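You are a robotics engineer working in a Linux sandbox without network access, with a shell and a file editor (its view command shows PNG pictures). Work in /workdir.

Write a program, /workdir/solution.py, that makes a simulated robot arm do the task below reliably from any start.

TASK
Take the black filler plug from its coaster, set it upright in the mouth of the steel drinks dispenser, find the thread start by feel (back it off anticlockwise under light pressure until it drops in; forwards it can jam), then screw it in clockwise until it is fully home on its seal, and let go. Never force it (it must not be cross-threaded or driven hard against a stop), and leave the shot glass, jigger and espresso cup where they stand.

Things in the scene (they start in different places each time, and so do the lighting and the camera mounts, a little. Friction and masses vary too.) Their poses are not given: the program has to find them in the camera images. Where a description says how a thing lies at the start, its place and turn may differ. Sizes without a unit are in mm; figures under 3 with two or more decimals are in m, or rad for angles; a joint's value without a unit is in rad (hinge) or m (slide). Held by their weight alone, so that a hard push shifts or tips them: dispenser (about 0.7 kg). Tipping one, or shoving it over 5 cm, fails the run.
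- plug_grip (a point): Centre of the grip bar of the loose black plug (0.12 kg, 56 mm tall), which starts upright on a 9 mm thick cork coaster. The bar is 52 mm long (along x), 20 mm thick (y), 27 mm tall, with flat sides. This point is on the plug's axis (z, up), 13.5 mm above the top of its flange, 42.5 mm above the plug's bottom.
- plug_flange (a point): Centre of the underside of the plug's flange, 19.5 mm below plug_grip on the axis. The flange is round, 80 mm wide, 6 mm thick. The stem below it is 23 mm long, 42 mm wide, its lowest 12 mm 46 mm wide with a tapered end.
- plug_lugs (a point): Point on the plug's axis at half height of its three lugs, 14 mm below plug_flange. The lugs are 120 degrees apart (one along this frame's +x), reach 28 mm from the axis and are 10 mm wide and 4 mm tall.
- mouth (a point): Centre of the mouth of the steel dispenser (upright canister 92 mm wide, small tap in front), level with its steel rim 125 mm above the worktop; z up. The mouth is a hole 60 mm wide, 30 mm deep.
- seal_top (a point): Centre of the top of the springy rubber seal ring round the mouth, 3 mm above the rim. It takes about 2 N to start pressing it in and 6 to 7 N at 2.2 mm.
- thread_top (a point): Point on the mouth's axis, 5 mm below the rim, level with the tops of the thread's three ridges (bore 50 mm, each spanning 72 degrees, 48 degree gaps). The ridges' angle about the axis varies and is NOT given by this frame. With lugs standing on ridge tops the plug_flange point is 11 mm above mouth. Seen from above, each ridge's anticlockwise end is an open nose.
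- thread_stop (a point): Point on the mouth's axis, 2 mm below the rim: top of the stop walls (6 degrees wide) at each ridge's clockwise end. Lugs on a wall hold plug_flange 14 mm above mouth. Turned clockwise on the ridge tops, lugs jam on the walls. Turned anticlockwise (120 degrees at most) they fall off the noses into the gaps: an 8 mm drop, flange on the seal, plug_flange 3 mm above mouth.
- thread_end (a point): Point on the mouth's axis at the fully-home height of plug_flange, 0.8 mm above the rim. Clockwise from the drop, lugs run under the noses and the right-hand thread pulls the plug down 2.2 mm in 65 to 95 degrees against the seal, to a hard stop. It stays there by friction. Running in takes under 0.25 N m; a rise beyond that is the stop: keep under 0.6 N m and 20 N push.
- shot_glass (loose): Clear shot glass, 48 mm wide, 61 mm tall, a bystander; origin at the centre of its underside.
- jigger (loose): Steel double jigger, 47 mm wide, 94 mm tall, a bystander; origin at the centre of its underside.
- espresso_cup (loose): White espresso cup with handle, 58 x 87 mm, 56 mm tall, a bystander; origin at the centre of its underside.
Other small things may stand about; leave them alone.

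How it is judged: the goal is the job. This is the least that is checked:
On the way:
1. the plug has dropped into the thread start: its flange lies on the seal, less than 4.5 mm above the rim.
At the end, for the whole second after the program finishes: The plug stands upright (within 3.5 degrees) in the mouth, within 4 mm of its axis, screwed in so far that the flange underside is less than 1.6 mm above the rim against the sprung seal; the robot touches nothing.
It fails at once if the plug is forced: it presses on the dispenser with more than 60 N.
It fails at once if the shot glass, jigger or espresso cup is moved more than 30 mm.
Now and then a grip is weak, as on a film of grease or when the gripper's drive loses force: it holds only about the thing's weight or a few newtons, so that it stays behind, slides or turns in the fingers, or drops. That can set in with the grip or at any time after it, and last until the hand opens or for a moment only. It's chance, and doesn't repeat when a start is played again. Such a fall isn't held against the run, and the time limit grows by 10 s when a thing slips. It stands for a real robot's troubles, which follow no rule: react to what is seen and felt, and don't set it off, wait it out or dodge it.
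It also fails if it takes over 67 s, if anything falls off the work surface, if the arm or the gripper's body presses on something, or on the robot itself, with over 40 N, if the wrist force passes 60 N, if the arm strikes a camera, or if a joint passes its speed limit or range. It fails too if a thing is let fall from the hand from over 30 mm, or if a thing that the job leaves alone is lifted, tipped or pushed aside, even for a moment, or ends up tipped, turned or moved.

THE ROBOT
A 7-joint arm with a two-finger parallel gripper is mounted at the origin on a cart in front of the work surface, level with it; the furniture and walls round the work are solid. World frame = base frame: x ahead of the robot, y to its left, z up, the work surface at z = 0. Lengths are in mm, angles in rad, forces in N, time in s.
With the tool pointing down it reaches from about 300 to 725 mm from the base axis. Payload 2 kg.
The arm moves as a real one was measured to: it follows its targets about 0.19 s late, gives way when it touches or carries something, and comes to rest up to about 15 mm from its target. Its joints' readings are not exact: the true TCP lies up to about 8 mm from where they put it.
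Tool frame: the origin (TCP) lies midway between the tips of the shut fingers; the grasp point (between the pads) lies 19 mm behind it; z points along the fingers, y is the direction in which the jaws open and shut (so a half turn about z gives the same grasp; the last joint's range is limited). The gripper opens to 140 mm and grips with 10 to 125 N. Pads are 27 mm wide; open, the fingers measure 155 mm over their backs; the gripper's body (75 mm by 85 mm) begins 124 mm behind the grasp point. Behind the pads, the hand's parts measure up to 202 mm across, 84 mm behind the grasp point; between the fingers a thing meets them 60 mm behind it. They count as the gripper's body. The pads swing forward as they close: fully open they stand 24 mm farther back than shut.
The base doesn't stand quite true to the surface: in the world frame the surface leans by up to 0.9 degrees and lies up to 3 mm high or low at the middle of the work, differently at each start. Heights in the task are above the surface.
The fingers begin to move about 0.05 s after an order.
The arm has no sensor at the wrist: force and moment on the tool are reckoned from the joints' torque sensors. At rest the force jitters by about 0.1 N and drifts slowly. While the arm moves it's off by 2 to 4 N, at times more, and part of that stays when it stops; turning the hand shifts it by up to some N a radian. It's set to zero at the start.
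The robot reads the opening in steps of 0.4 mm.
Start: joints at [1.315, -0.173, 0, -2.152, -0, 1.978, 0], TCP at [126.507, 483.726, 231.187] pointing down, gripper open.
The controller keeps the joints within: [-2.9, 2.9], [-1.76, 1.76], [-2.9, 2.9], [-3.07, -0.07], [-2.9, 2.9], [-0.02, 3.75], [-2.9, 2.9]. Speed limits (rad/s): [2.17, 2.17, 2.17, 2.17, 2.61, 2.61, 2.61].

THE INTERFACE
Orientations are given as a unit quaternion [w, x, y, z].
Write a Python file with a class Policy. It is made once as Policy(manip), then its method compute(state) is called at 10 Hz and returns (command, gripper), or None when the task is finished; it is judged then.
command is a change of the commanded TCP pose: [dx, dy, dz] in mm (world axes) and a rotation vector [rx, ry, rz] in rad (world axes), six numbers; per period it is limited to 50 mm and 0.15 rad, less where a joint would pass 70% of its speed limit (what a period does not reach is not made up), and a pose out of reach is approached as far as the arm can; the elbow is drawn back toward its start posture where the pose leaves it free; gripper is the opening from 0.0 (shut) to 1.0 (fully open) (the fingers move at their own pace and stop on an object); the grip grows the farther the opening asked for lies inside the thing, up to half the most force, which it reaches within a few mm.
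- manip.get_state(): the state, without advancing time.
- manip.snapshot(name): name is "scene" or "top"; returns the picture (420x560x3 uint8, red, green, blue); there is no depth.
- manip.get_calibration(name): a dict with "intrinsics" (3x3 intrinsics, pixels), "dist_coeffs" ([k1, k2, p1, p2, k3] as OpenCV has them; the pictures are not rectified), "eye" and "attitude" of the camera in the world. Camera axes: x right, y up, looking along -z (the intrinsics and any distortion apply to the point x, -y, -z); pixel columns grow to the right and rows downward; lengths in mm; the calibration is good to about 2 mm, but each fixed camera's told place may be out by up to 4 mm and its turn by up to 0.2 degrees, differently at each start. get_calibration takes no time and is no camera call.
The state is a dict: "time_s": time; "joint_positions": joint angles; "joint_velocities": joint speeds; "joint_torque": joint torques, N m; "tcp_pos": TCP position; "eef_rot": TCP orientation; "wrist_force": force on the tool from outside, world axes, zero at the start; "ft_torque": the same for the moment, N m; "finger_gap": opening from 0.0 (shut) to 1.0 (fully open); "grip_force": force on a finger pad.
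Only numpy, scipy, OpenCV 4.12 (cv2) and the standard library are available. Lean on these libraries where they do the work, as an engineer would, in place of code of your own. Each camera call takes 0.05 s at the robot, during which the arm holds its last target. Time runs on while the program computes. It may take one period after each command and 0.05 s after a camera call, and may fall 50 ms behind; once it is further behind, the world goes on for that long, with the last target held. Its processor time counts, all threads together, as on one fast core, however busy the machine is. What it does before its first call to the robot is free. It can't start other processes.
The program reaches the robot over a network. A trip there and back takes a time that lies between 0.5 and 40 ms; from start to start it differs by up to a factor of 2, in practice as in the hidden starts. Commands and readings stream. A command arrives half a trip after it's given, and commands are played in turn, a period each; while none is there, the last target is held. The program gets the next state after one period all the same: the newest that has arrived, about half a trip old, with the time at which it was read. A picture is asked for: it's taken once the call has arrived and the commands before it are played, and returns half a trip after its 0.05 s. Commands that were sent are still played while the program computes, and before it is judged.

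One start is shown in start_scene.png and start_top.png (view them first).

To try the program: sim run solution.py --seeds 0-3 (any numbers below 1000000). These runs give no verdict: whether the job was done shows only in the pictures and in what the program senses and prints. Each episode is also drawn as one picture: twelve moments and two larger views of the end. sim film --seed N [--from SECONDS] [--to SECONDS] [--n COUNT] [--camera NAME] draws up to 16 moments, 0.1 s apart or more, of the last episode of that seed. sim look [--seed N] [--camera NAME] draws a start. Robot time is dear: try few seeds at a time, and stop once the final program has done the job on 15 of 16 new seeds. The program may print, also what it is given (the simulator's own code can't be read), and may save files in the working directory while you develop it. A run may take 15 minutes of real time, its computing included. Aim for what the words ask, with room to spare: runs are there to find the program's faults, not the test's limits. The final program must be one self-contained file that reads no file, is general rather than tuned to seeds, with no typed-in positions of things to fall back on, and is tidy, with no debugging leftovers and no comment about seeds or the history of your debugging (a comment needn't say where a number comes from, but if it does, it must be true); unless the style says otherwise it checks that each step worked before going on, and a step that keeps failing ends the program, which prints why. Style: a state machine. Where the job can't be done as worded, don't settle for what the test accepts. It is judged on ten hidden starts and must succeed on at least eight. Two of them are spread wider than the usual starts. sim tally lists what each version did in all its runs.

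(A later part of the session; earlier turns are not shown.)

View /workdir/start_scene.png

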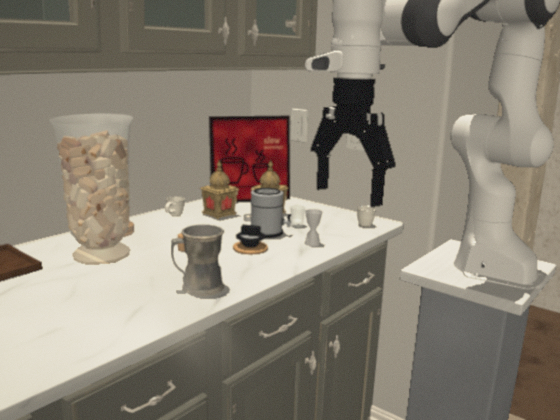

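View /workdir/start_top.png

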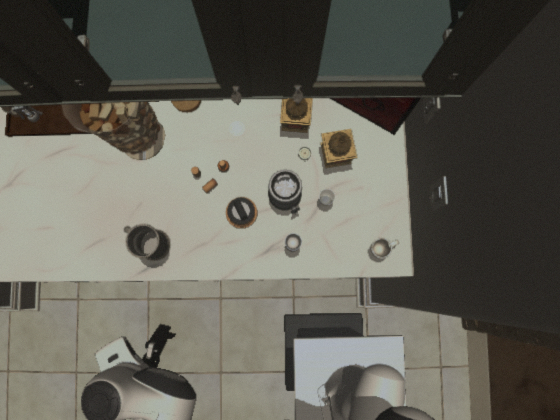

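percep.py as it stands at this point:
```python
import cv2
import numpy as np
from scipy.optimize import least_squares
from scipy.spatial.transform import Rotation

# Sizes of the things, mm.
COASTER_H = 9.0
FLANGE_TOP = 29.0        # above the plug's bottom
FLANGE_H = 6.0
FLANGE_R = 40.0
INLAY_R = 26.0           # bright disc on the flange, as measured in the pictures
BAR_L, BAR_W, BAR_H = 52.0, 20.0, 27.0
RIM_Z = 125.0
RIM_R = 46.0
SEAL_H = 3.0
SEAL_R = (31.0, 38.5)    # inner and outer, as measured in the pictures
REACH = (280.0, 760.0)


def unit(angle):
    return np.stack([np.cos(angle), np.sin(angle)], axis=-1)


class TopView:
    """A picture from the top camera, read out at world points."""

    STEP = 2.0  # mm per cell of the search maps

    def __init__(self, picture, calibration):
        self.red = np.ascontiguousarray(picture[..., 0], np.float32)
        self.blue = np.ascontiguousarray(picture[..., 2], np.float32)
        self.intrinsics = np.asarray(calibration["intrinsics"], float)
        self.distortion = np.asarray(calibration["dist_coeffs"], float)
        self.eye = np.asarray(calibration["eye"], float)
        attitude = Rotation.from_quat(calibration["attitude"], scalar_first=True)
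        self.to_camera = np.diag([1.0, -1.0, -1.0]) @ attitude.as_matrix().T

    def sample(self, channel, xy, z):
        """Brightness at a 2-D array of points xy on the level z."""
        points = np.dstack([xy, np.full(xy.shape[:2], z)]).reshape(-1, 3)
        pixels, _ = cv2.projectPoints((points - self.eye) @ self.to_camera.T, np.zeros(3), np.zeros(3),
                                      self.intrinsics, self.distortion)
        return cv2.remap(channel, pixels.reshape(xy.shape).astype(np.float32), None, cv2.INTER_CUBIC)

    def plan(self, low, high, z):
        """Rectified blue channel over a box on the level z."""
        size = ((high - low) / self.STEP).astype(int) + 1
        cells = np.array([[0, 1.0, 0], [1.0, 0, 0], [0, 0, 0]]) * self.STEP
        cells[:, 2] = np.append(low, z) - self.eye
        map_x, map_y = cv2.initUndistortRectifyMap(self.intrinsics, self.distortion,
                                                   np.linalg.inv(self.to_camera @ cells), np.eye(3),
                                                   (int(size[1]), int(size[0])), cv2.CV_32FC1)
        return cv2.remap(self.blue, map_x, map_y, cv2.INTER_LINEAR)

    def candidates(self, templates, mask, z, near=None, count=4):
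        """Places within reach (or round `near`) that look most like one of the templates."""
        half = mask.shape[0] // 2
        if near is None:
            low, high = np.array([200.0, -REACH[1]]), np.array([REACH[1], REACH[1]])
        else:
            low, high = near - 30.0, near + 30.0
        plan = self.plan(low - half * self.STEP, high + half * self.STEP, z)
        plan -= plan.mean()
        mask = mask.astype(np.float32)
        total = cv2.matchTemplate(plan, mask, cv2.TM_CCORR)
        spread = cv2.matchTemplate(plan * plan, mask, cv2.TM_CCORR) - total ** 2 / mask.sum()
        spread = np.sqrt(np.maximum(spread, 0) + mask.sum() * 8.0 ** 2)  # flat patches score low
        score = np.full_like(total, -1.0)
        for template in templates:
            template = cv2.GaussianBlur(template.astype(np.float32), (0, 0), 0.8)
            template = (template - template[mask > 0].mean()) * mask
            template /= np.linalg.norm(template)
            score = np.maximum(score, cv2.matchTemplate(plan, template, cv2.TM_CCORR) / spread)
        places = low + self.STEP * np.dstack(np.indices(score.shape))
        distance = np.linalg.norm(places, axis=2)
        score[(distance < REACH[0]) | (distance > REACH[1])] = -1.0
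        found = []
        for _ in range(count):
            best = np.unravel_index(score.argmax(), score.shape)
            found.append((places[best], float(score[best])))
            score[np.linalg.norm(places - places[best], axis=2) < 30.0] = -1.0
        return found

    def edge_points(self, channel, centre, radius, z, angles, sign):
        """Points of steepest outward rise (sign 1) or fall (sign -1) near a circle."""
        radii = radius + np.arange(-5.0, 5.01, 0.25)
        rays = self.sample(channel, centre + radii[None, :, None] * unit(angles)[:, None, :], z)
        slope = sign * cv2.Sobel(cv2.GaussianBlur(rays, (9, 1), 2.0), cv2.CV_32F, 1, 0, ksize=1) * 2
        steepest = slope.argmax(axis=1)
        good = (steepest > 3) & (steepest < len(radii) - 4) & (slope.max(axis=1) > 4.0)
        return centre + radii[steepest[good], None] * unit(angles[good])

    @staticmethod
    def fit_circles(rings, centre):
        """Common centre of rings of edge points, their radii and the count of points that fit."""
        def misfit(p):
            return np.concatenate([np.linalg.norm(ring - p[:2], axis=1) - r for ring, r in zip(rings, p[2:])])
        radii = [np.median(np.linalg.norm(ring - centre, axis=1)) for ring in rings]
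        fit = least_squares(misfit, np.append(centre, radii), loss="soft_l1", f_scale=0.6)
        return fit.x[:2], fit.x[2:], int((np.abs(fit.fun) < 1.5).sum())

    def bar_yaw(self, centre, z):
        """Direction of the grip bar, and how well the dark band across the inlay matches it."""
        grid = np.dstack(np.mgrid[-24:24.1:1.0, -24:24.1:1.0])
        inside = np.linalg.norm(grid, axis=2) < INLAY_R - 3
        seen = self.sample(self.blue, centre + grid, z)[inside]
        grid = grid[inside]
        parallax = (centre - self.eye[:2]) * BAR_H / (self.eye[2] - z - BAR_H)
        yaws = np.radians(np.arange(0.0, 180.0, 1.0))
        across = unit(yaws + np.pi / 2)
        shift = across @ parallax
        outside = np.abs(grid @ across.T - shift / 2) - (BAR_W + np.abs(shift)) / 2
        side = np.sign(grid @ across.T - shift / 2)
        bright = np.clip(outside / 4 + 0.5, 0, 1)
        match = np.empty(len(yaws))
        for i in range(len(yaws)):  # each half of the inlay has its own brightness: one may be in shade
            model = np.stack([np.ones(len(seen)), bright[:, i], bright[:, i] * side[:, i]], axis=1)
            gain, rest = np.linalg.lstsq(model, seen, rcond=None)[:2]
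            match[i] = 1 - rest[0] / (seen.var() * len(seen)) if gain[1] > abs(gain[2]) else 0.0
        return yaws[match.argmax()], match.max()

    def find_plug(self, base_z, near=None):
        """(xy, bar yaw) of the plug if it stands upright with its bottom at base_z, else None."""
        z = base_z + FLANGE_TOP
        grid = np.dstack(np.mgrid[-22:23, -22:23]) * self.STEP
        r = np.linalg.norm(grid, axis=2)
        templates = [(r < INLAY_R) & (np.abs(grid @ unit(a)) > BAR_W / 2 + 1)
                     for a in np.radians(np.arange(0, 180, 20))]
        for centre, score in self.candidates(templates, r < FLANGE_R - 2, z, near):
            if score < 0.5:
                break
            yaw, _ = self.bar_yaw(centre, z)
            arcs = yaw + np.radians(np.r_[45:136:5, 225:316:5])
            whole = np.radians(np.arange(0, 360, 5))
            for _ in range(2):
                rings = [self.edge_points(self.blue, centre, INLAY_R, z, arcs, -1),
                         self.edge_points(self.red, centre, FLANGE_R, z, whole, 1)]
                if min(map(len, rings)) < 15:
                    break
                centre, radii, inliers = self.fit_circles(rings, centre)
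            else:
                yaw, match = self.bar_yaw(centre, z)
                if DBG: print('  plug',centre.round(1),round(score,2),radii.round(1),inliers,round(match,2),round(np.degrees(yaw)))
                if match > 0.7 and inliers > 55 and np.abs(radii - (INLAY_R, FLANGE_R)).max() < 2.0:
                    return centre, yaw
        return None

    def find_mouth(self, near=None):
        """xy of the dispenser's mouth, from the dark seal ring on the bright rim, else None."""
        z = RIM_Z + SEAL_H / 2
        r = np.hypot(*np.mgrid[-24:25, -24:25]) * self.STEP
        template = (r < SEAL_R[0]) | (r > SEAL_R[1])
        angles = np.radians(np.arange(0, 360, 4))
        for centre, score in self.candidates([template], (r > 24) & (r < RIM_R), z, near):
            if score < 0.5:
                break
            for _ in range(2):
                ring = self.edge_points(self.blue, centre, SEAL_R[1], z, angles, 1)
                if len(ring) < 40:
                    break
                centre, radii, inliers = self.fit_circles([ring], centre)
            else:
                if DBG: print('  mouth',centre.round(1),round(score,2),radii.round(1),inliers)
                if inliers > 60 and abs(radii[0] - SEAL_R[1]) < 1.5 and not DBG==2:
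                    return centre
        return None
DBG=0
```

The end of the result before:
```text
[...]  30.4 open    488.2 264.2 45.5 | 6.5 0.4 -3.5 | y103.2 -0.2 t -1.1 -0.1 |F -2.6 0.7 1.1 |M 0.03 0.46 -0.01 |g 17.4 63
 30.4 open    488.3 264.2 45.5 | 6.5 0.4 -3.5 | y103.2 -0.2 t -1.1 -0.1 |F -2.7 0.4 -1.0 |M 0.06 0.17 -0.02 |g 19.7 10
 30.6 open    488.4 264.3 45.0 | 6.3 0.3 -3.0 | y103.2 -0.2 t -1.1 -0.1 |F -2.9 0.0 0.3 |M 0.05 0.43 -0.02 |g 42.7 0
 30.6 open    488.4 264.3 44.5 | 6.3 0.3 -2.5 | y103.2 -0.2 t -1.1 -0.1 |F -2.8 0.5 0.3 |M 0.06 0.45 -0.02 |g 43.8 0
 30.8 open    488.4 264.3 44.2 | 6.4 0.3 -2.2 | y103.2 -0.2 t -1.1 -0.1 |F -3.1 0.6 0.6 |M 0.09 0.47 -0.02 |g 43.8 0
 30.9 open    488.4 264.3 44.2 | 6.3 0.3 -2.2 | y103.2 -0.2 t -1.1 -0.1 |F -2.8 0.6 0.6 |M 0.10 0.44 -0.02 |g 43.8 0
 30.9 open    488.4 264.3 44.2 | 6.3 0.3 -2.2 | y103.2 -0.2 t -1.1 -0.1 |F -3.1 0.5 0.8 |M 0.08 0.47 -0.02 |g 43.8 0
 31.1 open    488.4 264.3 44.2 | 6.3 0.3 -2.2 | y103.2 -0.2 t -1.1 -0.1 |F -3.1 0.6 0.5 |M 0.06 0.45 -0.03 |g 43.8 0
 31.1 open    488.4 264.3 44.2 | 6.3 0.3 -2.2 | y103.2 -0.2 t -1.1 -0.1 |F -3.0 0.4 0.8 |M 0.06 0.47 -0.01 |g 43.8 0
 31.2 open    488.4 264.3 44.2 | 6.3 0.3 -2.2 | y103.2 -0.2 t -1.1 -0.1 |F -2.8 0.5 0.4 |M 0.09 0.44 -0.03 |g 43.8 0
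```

```bash
cd /workdir; python3 -c "import matplotlib" ; python3 - <<'E'
import pickle,numpy as np
np.set_printoptions(suppress=True,linewidth=200,precision=3)
L=pickle.load(open('logs/e1.pkl','rb'))
for l in L[:40:4]+L[112:180:2]+L[225:290:6]:
    print('%.1f'%l['time_s'],l['tag'],l['tcp_pos'].round(1),'q7 %.3f v %.2f t7 %.3f Mz %.3f'%(l['joint_positions'][6],l['joint_velocities'][6],l['joint_torque'][6],l['ft_torque'][2]),l['wrist_force'].round(1))
E
```

View /workdir/pics/film_13_0.png

```text
0.0 go [126.4 483.2 230.9] q7 0.000 v 0.00 t7 0.082 Mz -0.006 [0. 0. 0.]
0.6 go [131.9 480.1 229.2] q7 -0.017 v -0.25 t7 -0.353 Mz 0.011 [-1.8  0.2 -0.5]
0.9 go [199.4 440.8 222. ] q7 -0.239 v -0.77 t7 -0.348 Mz 0.002 [-1.5  0.1 -0.4]
1.4 go [299.2 374.8 216.1] q7 -0.595 v -0.96 t7 -0.306 Mz 0.044 [-2.6  0.1 -0.4]
1.8 go [393.  306.5 207.6] q7 -0.968 v -0.84 t7 -0.353 Mz -0.020 [-2.5  1.1 -1.7]
2.1 dn [462.6 262.7 200.7] q7 -1.224 v -0.40 t7 -0.326 Mz -0.053 [-4.   1.  -1.9]
2.5 dn [478.7 257.  191.9] q7 -1.281 v -0.01 t7 -0.298 Mz 0.012 [-4.3  0.  -0. ]
3.0 dn [480.7 259.3 140.4] q7 -1.294 v -0.04 t7 -0.332 Mz -0.011 [-3.1  0.5  0.5]
3.4 hold [480.5 258.1 100.4] q7 -1.303 v 0.00 t7 -0.288 Mz -0.006 [-3.9 -0.2 -0.1]
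3.8 hold [480.9 259.   99.3] q7 -1.303 v -0.00 t7 -0.268 Mz -0.002 [-4.4  0.1 -0.2]
11.3 -2 [482.7 266.7 104.8] q7 -1.297 v -0.00 t7 -0.166 Mz 0.024 [-4.6  0.1 -0.4]
11.6 hold [481.2 265.9 103.4] q7 -1.297 v 0.00 t7 -0.187 Mz 0.016 [-4.1  0.5 -0.3]
11.8 hold [479.8 265.1 102. ] q7 -1.297 v -0.00 t7 -0.176 Mz -0.003 [-3.9 -0.  -0.2]
11.9 hold [479.4 264.9 101.7] q7 -1.297 v 0.00 t7 -0.180 Mz -0.004 [-3.6  0.2 -0.6]
12.2 r+ [479.4 264.9 101.7] q7 -1.297 v 0.00 t7 -0.177 Mz 0.007 [-3.6  0.2 -0.4]
12.3 r+ [479.5 264.9 101.7] q7 -1.306 v -0.23 t7 -0.460 Mz -0.034 [-3.7  0.5 -0.1]
12.6 r+ [479.3 265.1 101.7] q7 -1.380 v -0.45 t7 -0.379 Mz 0.002 [-3.7  0.3  0.2]
12.8 r+ [479.4 265.  101.7] q7 -1.476 v -0.49 t7 -0.402 Mz -0.068 [-4.7  0.4  0.4]
12.9 r+ [479.4 265.  101.7] q7 -1.575 v -0.49 t7 -0.343 Mz -0.002 [-5.  -1.   0.2]
13.2 r+ [479.3 265.  101.7] q7 -1.674 v -0.50 t7 -0.380 Mz -0.023 [-5.2 -1.1  0.3]
13.3 r+ [479.3 265.  101.7] q7 -1.774 v -0.50 t7 -0.389 Mz -0.033 [-7.4 -2.1  0.5]
13.6 r+ [479.2 264.9 101.6] q7 -1.874 v -0.50 t7 -0.473 Mz -0.118 [-8.4 -1.4  0.2]
13.8 r+ [479.2 264.9 101.6] q7 -1.973 v -0.50 t7 -0.420 Mz -0.075 [-7.5 -2.9 -0.2]
13.9 r+ [479.1 264.9 101.5] q7 -2.073 v -0.50 t7 -0.515 Mz -0.167 [-9.5 -2.8  0.5]
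14.2 hold [479.1 264.8 101.5] q7 -2.172 v -0.50 t7 -0.544 Mz -0.191 [-9.1 -2.9  0.2]
14.3 hold [479.1 264.7 101.4] q7 -2.259 v -0.24 t7 -0.430 Mz -0.195 [-9.2 -4.3  0.3]
14.6 hold [479.1 264.6 101.4] q7 -2.282 v -0.04 t7 -0.494 Mz -0.176 [-9.5 -4.9  0.5]
14.8 r- [479.1 264.6 101.4] q7 -2.286 v -0.01 t7 -0.516 Mz -0.172 [-9.4 -5.1  0.2]
14.9 r- [479.1 264.6 101.4] q7 -2.284 v 0.12 t7 0.277 Mz -0.169 [-9.4 -4.9  0. ]
15.2 r- [479.1 264.6 101.4] q7 -2.219 v 0.44 t7 0.171 Mz -0.184 [-10.2  -4.6   0.4]
15.3 r- [479.1 264.6 101.4] q7 -2.126 v 0.49 t7 0.201 Mz -0.123 [-8.7 -4.4  0.3]
15.6 r- [479.2 264.5 101.4] q7 -2.027 v 0.50 t7 0.243 Mz -0.084 [-8.8 -4.1 -0.5]
15.8 r- [479.6 263.8 101.4] q7 -1.928 v 0.49 t7 0.273 Mz -0.070 [-6.5 -2.2 -0.3]
15.9 r- [480.  262.9 101.4] q7 -1.830 v 0.50 t7 0.195 Mz -0.132 [-7.5 -0.4 -0.3]
16.1 r- [480.3 262.4 101.4] q7 -1.730 v 0.50 t7 0.232 Mz -0.105 [-7.2 -0.5 -0.5]
16.4 r- [480.2 262.5 101.4] q7 -1.630 v 0.50 t7 0.269 Mz -0.083 [-7.5 -0.5  0.7]
16.6 r- [480.3 262.4 101.4] q7 -1.530 v 0.50 t7 0.275 Mz -0.061 [-5.3  0.6 -0.3]
16.8 hold [480.3 262.3 101.4] q7 -1.431 v 0.50 t7 0.276 Mz -0.049 [-5.5  1.1 -0.6]
16.9 hold [480.4 262.3 101.4] q7 -1.344 v 0.24 t7 0.240 Mz 0.004 [-3.9 -0.2 -0.8]
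17.1 hold [480.3 262.4 101.4] q7 -1.321 v 0.04 t7 0.307 Mz 0.002 [-4.1 -0.1 -0.2]
17.4 fix [480.3 262.4 101.4] q7 -1.317 v 0.01 t7 0.329 Mz 0.005 [-3.7 -0.  -0.4]
17.6 hold [480.3 262.4 101.4] q7 -1.316 v 0.00 t7 0.331 Mz 0.028 [-3.7 -0.1 -0.4]
17.8 hold [480.3 262.3 101.2] q7 -1.317 v 0.00 t7 0.313 Mz 0.006 [-4.   0.  -0.4]
17.9 fix [480.2 262.3 101. ] q7 -1.316 v 0.00 t7 0.304 Mz -0.001 [-4.   0.1 -0.4]
22.6 touch [488.6 265.2  48.8] q7 -1.316 v 0.00 t7 0.206 Mz -0.020 [-3.9  0.5  0. ]
23.2 touch [489.6 265.3  43.5] q7 -1.317 v -0.00 t7 0.214 Mz -0.022 [-5.6  0.2  6.3]
23.9 hold [489.6 265.3  43.2] q7 -1.316 v -0.00 t7 0.226 Mz 0.006 [-7.9 -0.8 13.8]
24.4 up [489.6 265.3  43.2] q7 -1.316 v 0.00 t7 0.227 Mz -0.004 [-7.7 -0.9 13.7]
25.1 up [489.6 265.3  43.3] q7 -1.317 v 0.00 t7 0.225 Mz 0.003 [-7.4 -0.8 11.9]
25.6 up [489.6 265.4  43.4] q7 -1.316 v 0.00 t7 0.224 Mz 0.024 [-7.  -0.6  8.8]
26.2 up [489.7 265.4  43.5] q7 -1.317 v -0.00 t7 0.219 Mz 0.004 [-6.  -0.2  5.4]
26.9 close [490.  265.5  43.7] q7 -1.317 v 0.01 t7 0.247 Mz 0.059 [-3.2 -0.7  6. ]
27.4 close [492.2 266.3  45.5] q7 -1.317 v 0.00 t7 0.217 Mz -0.015 [-4.2  0.3 -1. ]
28.1 lift [492.2 266.3  45.5] q7 -1.316 v -0.00 t7 0.222 Mz -0.007 [-4.3  0.4 -0.8]
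28.6 hold [494.8 267.8  57.7] q7 -1.316 v -0.00 t7 0.218 Mz 0.022 [-2.7  0.1 -2.3]
Traceback (most recent call last):
  File "<string>", line 1, in <module>
    import matplotlib
ModuleNotFoundError: No module named 'matplotlib'
```

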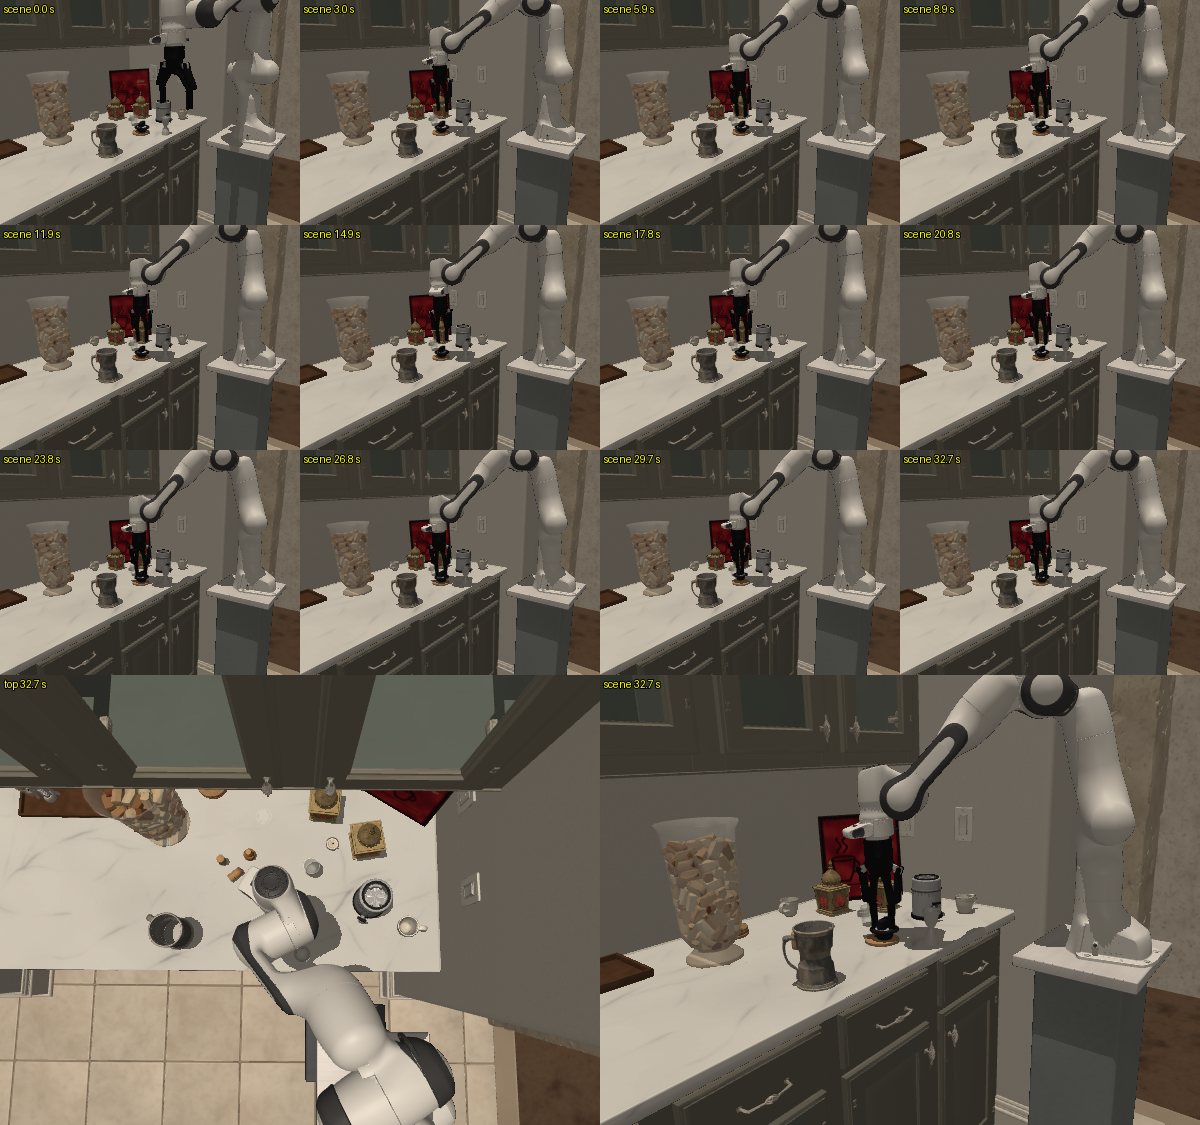

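```bash
cd /workdir; python3 - <<'E'
s=open('percep.py').read()
s='\n'.join(l for l in s.split('\n') if not l.strip().startswith(('if DBG','DBG=')))
s=s.replace(' and not DBG==2','')
open('p1.py','w').write(s)
E
cat > p2.py <<'E'


def wrap(angle, period=2 * np.pi):
    return (angle + period / 2) % period - period / 2


def pointing_down(yaw):
    return Rotation.from_euler("xz", [np.pi, yaw])


class Arm:
    """Makes the soft, late and sticky arm follow a goal (x, y, z, yaw) with the tool pointing down."""

    RESPONSE = np.array([0.0, 0.3, 0.35, 0.2, 0.1, 0.05])  # weights of past goals, newest first

    def __init__(self, state):
        self.yaw = 0.0
        self.sense(state)
        self.goal = np.append(self.pos, self.yaw)
        self.past = deque([self.goal.copy()] * len(self.RESPONSE), len(self.RESPONSE))
        self.sent_pos, self.sent_rot = self.pos.copy(), self.rot
        self.trim = np.zeros(3)
        self.tilt_trim = np.zeros(3)
        self.trim_xy = self.trim_z = True
        self.opening = STROKE

    def sense(self, state):
        self.time = state["time_s"]
        self.pos = np.array(state["tcp_pos"], float)
        self.rot = Rotation.from_quat(state["eef_rot"], scalar_first=True)
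        axes = self.rot.as_matrix()
        self.yaw += wrap(np.arctan2(axes[1, 0], axes[0, 0]) - self.yaw)
        self.tilt = np.cross(axes[:, 2], [0.0, 0.0, -1.0])
        self.force = np.array(state["wrist_force"], float)
        self.torque = float(state["ft_torque"][2])
        self.gap = state["finger_gap"] * STROKE
        self.grip = state["grip_force"]

    def command(self):
        """This period's order. The trims integrate what friction and load keep the arm short of its goal."""
        error = (self.RESPONSE @ np.array(self.past))[:3] - self.pos
        speed = np.abs(self.past[0] - self.past[-1]) / (PERIOD * (len(self.past) - 1))
        if self.trim_xy and np.hypot(*speed[:2]) < 120.0:
            self.trim[:2] += np.clip(0.3 * error[:2], -1.5, 1.5)
            self.tilt_trim += 0.08 * (self.tilt - np.clip(self.tilt, -0.004, 0.004))
        if self.trim_z:
            self.trim[2] += np.clip(0.25 * error[2], -2.0, 2.0)
        self.trim = np.clip(self.trim, -25.0, 25.0)
        self.tilt_trim = np.clip(self.tilt_trim, -0.04, 0.04)
        self.past.appendleft(self.goal.copy())

        shift = self.goal[:3] + self.trim - self.sent_pos
        shift *= 48.0 / max(48.0, np.linalg.norm(shift))
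        wanted = Rotation.from_rotvec(self.tilt_trim) * pointing_down(self.goal[3])
        turn = (wanted * self.sent_rot.inv()).as_rotvec()
        turn *= 0.14 / max(0.14, np.linalg.norm(turn))
        self.sent_pos += shift
        self.sent_rot = Rotation.from_rotvec(turn) * self.sent_rot
        return np.append(shift, turn), self.opening / STROKE

    def wait(self, seconds):
        for _ in range(round(seconds / PERIOD)):
            yield

    def move(self, xy=None, z=None, yaw=None, speed=260.0):
        """Lead the goal smoothly to a pose at a mean speed; what is not given stays."""
        start, end = self.goal.copy(), self.goal.copy()
        for part, value in ((slice(0, 2), xy), (2, z), (3, yaw)):
            if value is not None:
                end[part] = value
        seconds = max(np.linalg.norm(end[:3] - start[:3]) / speed, abs(end[3] - start[3]) / 0.85, 0.3)
        for u in np.linspace(0, 1, int(np.ceil(seconds / PERIOD)) + 1)[1:]:
            self.goal = start + (end - start) * u * u * (3 - 2 * u)
            yield

    def settle(self, tolerance, seconds):
        """Wait until the tool is over its goal, for `seconds` at most."""
        good = 0
        for _ in range(round(seconds / PERIOD)):
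            good = good + 1 if np.linalg.norm(self.goal[:2] - self.pos[:2]) < tolerance else 0
            if good == 3:
                return
            yield

    def free(self):
        """Back to position control after contact, from where the tool is now."""
        self.trim[2] += self.goal[2] - self.pos[2]
        self.goal[2] = self.pos[2]
        self.trim[2] = max(self.trim[2], STICTION)
        for goal in self.past:
            goal[2] = self.goal[2]
        self.trim_xy = self.trim_z = True

    def touch_down(self, lowest, speed, give_below=-np.inf):
        """Sink until something is felt; False if `lowest` is reached first. Zeroes the push on the way."""
        readings = [self.force[2]]
        self.trim_z = False
        while self.pos[2] > lowest:
            self.trim_xy = self.pos[2] > give_below
            self.goal[2] -= speed * PERIOD
            yield
            readings.append(self.force[2])
            self.zero = float(np.median(readings[-15:]))
            if min(readings[-2:]) - self.zero > 2.0:
                self.trim_xy = False
                return True
        return False

    @property
    def push(self):
        return self.force[2] - self.zero

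    def press(self, newtons):
        """One period of force control along the vertical."""
        self.goal[2] -= np.clip(0.25 * (newtons - self.push) / STIFFNESS, -3.0, 2.0)


class Policy:
    def __init__(self, manip):
        self.manip = manip
        self.arm = None
        self.steps = self.run()

    def compute(self, state):
        if self.arm is None:
            self.arm = Arm(state)
        self.arm.sense(state)
        try:
            next(self.steps)
        except StopIteration:
            return None
        return self.arm.command()

    def view(self):
        return TopView(self.manip.snapshot("top"), self.manip.get_calibration("top"))

    def run(self):
        state = self.look
        while state:
            self.tag = state.__name__
            state = yield from state()

    def look(self):
        view = self.view()
        self.plug, self.mouth = view.find_plug(COASTER_H), view.find_mouth()
        self.offset = np.zeros(2)
        print(self.plug, self.mouth)
        yield
        return self.calibrate

    def take(self, opening, flange_z, margin):
        arm = self.arm
        xy, yaw = self.plug
        xy = xy - self.offset
        mid = np.arctan2(xy[1], xy[0])
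        yaw = mid + wrap(yaw - mid, np.pi)
        arm.opening = opening
        yield from arm.move(xy, TRAVEL_Z, yaw)
        yield from arm.move(z=flange_z + BAR_H + margin + 5, speed=130)
        yield from arm.settle(2.5, 1.5)
        yield from arm.touch_down(flange_z - margin - 5, 30)
        yield
        self.touch_z = arm.pos[2]
        arm.free()
        arm.goal[2] += 2
        for _ in range(15):
            yield
            if arm.pos[2] > self.touch_z + 0.6:
                break
        arm.trim_xy = arm.trim_z = False
        arm.opening = 0
        yield from arm.wait(0.5)
        print('take', self.touch_z, arm.pos, arm.gap, arm.grip)

    def calibrate(self):
        arm = self.arm
        yield from self.take(46, COASTER_H + FLANGE_TOP, 12)
        t0, yaw0, z0 = arm.pos[:2].copy(), arm.yaw, arm.pos[2]
        self.tag = 'twist'
        arm.free()
        yield from arm.move(z=z0 + 10)
        mid = np.arctan2(t0[1], t0[0])
        yield from arm.move(yaw=yaw0 - np.sign(yaw0 - mid) * np.pi / 2)
        yield from arm.touch_down(z0 - 6, 30)
        yield from arm.wait(0.2)
        t1, yaw1 = arm.pos[:2].copy(), arm.yaw
        arm.opening = 46
        yield from arm.wait(0.3)
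        arm.free()
        self.tag = 'aside'
        yield from arm.move(z=TRAVEL_Z, speed=180)
        eye = self.manip.get_calibration("top")["eye"]
        side = np.sign(mid - np.arctan2(eye[1], eye[0]))
        yield from arm.move(400 * unit(mid + side * 0.45))
        yield from arm.wait(0.3)
        p0 = self.plug[0]
        self.plug = self.view().find_plug(COASTER_H, p0)
        p1 = self.plug[0]
        along = unit(yaw0) @ (p0 - p1 + t1 - t0) / (1 - np.cos(yaw1 - yaw0))
        self.offset = p1 - t1 - along * unit(yaw1)
        print('cal', self.plug, along, self.offset, np.degrees(wrap(self.plug[1] - yaw1, np.pi)))
        return self.pick

    def pick(self):
        arm = self.arm
        yield from self.take(38, self.touch_z, 3)
        self.grip_z = arm.pos[2]
        self.in_hand = unit(arm.yaw) @ (self.plug[0] - self.offset - arm.pos[:2])
        print('inhand', self.in_hand)
        arm.free()
        yield from arm.move(z=TRAVEL_Z, speed=130)
        return self.insert

    def height(self):
        return self.arm.pos[2] - self.grip_z + COASTER_H + FLANGE_TOP - FLANGE_H - RIM_Z

    def insert(self):
        arm = self.arm
        xy = self.mouth - self.offset
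        yaw = np.arctan2(xy[1], xy[0]) - 0.3
        yield from arm.move(xy - self.in_hand * unit(yaw), TRAVEL_Z, yaw, speed=200)
        z0 = arm.pos[2] - self.height()
        yield from arm.move(z=z0 + 38, speed=40)
        yield from arm.settle(1.0, 2.5)
        yield from arm.touch_down(z0 - 8, 15, z0 + 22)
        for _ in range(8):
            arm.press(5); yield
        print('contact', self.height(), arm.goal[:2] - arm.pos[:2])
        return self.back_off

    def back_off(self):
        arm = self.arm
        y0, z0, m0 = arm.yaw, arm.pos[2], arm.torque
        while arm.yaw - y0 < 2.5 and arm.pos[2] > z0 - 5 and arm.torque - m0 > -0.3:
            arm.goal[3] += np.radians(2.0)
            arm.press(5); yield
        arm.goal[3] = arm.yaw
        for _ in range(8):
            arm.press(9); yield
        print('drop', self.height(), np.degrees(arm.yaw - y0))
        return self.screw

    def screw(self):
        arm = self.arm
        y0, m0 = arm.yaw, arm.torque
        while y0 - arm.yaw < 2.2 and arm.torque - m0 < 0.4:
            arm.goal[3] -= np.radians(2.5 if y0 - arm.goal[3] < 1.05 else 0.8)
            arm.press(9); yield
        arm.goal[3] = arm.yaw
        print('home', self.height(), np.degrees(arm.yaw - y0))
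        self.tag = 'relax'
        for _ in range(15):
            arm.press(-1); yield
        print('relaxed', self.height())
        arm.opening = 50
        yield from arm.wait(0.4)
        arm.free()
        yield from arm.move(z=TRAVEL_Z+10, speed=100)
        yield from arm.wait(0.3)
E
cat > p0.py <<'E'
from collections import deque
PERIOD=0.1; STROKE=140.0; STIFFNESS=0.67; STICTION=5.0; TRAVEL_Z=200.0
E
cat > devtail.py <<'E'

import pickle as _pk, time as _t
_P=Policy
class Policy(_P):
    def __init__(s,m):
        super().__init__(m); s._log=[]; s._name='/workdir/logs/r%d.pkl'%_t.time_ns(); s._ims=[]
        print('LOG',s._name)
    def view(s):
        v=super().view(); s._ims.append(v.__dict__); return v
    def compute(s,st):
        try: c=super().compute(st)
        except Exception:
            import traceback; print(traceback.format_exc()); c=None
        a=s.arm
        s._log.append(dict(st,cp=a.sent_pos.copy(),cy=a.goal[3],goal=a.goal.copy(),tag=getattr(s,'tag',None) or getattr(getattr(s,'state',None),'__name__','-'),tt=a.tilt_trim.copy()))
        if c is None or len(s._log)%100==0: _pk.dump(s._log,open(s._name,'wb'))
        if c is None: _pk.dump(s._ims,open(s._name+'.im','wb'))
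        return c
E
cat > dev.sh <<'E'
#!/bin/bash
# usage: dev.sh program seeds
cat $1 devtail.py > dev.py
sim run dev.py --seeds $2 > last.log
python3 - <<'P'
import re,os
seed=None
for l in open('/workdir/last.log'):
    m=re.match(r'seed (\d+):',l)
    if m: seed=m[1]
    m=re.search(r'LOG (\S+)',l)
    if m:
        for e in('','.im'):
            if os.path.exists(m[1]+e): os.replace(m[1]+e,f'/workdir/logs/{seed}.pkl'+e)
    else: print(l,end='')
P
cat last.log >> all.log
E
chmod +x dev.sh; cat p0.py p1.py p2.py > v1.py; ./dev.sh v1.py 0-1
cat > plot.py <<'E'
import pickle,sys,numpy as np,cv2
from scipy.spatial.transform import Rotation as R
def panel(seed,first,W=950,H=130):
    L=pickle.load(open(f'logs/{seed}.pkl','rb'))
    i0=next((i for i,l in enumerate(L) if l['tag']==first),0); L=L[i0:]
    g=lambda k:np.array([l[k] for l in L]); t=g('time_s')
    M=R.from_quat(g('eef_rot'),scalar_first=True).as_matrix(); yaw=np.unwrap(np.arctan2(M[:,1,0],M[:,0,0]))
    p=g('tcp_pos'); z=p[:,2]; zm=np.percentile(z,5)
    rows=[('z',[z],(zm-3,zm+22)),('xy err',list((p-g('goal')[:,:3]).T[:2]),(-6,6)),('tilt',list(np.degrees(M[:,:2,2]).T),(-2,2)),('yaw',[np.degrees(yaw)],None),('F',list(g('wrist_force').T),(-12,14)),('Mz',[g('ft_torque')[:,2]],(-.6,.6)),('q7 vel',[np.degrees(g('joint_velocities')[:,6])],(-35,35)),('gap,grip/2',[g('finger_gap')*140,g('grip_force')/2],(0,50))]
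    out=[];X=lambda t_:(40+(t_-t[0])/(t[-1]-t[0])*(W-45))
    for n,ys,r in rows:
        im=np.full((H,W,3),255,np.uint8); r=r or (ys[0].min(),ys[0].max()+1e-3); Y=lambda v:np.clip(H-6-(v-r[0])/(r[1]-r[0])*(H-12),-5,H+5)
        for v in np.linspace(*r,5): cv2.line(im,(40,int(Y(v))),(W,int(Y(v))),(215,)*3); cv2.putText(im,'%.4g'%round(v,2),(0,int(Y(v))+4),0,.35,(0,0,0))
        for s in range(int(t[0])+1,int(t[-1])+1,2):
            cv2.line(im,(int(X(s)),0),(int(X(s)),H),(230,)*3)
            if n=='z': cv2.putText(im,str(s),(int(X(s)),H-2),0,.35,(0,0,0))
        for i in range(1,len(L)):
            if L[i]['tag']!=L[i-1]['tag']:
                cv2.line(im,(int(X(t[i])),0),(int(X(t[i])),H),(0,170,255))
                if n=='z': cv2.putText(im,L[i]['tag'],(int(X(t[i])),25),0,.4,(0,0,0))
        for y,c in zip(ys,[(0,0,220),(0,150,0),(220,0,0)]): cv2.polylines(im,[(np.c_[X(t),Y(y)]*8).astype(np.int32)],False,c,1,cv2.LINE_AA,3)
        cv2.putText(im,f'{seed} {n}',(45,12),0,.45,(0,0,0)); im[-1]=0; out.append(im)
    return np.vstack(out)
S=sys.argv[2:]
cv2.imwrite('z.png',np.hstack([panel(s,sys.argv[1],W=min(1400,1950//len(S))) for s in S]))
E
python3 plot.py insert 0 1
```

View /workdir/z.png

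```text
seed 0: ran (40.99 s, 0.11 s of it while the program computed)
  peaks (forces smoothed over 0.04 s; joint_speed as a share of its limit): {'wrist_N': 10.95, 'joint_speed': 0.48}
  printed:
    (array([484.72622881, 263.29559603]), np.float64(1.7976891295541595)) [526.07479763   4.70333706]
    take 43.06837286481553 [486.51765493 267.1054102   45.78326534] 17.387999999999998 63.40516805648804
    cal (array([480.01800576, 262.95596492]), np.float64(0.20943951023931956)) -3.636163954354881 [-0.24828752  0.25175215] -0.5633719633582323
    take 43.65876999090902 [482.7832296  263.53809726  46.25665676] 17.387999999999998 62.77576804161072
    inhand -2.637026308534494
    contact 7.781809037723633 [0.75357519 0.13152163]
    drop -2.842728669032681 11.430501417619219
    home -2.6956774661285863 -126.80630120233137
    relaxed -1.7098177921684794
seed 1: ran (42.83 s, 0.14 s of it while the program computed)
  peaks (forces smoothed over 0.04 s; joint_speed as a share of its limit): {'wrist_N': 16.21, 'joint_speed': 0.46}
  printed:
    (array([501.04813237,  22.01503522]), np.float64(2.111848394913139)) [489.18580271 260.93734251]
    take 39.49474601976637 [504.14109453  22.94761972  42.20320666] 17.387999999999998 63.415621519088745
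    cal (array([505.1284091 ,  28.94356217]), np.float64(0.6108652381980153)) 3.103074428133805 [1.41234202 5.32556929] 5.28635467850656
    take 67.27509428125046 [504.10043987  23.6323424   69.42174036] 0.0 0.0
    inhand -0.3218825778520633
    contact -21.988178797498506 [-0.53208995 -0.27423746]
    drop -43.47831483112226 1.3351941654484822
    home -64.31593917988769 -126.72456882355792
    relaxed -63.99078417288071
seed 0 drawn, picture: /workdir/pics/film_15_0.png
seed 1 drawn, picture: /workdir/pics/film_15_1.png
2 run
```

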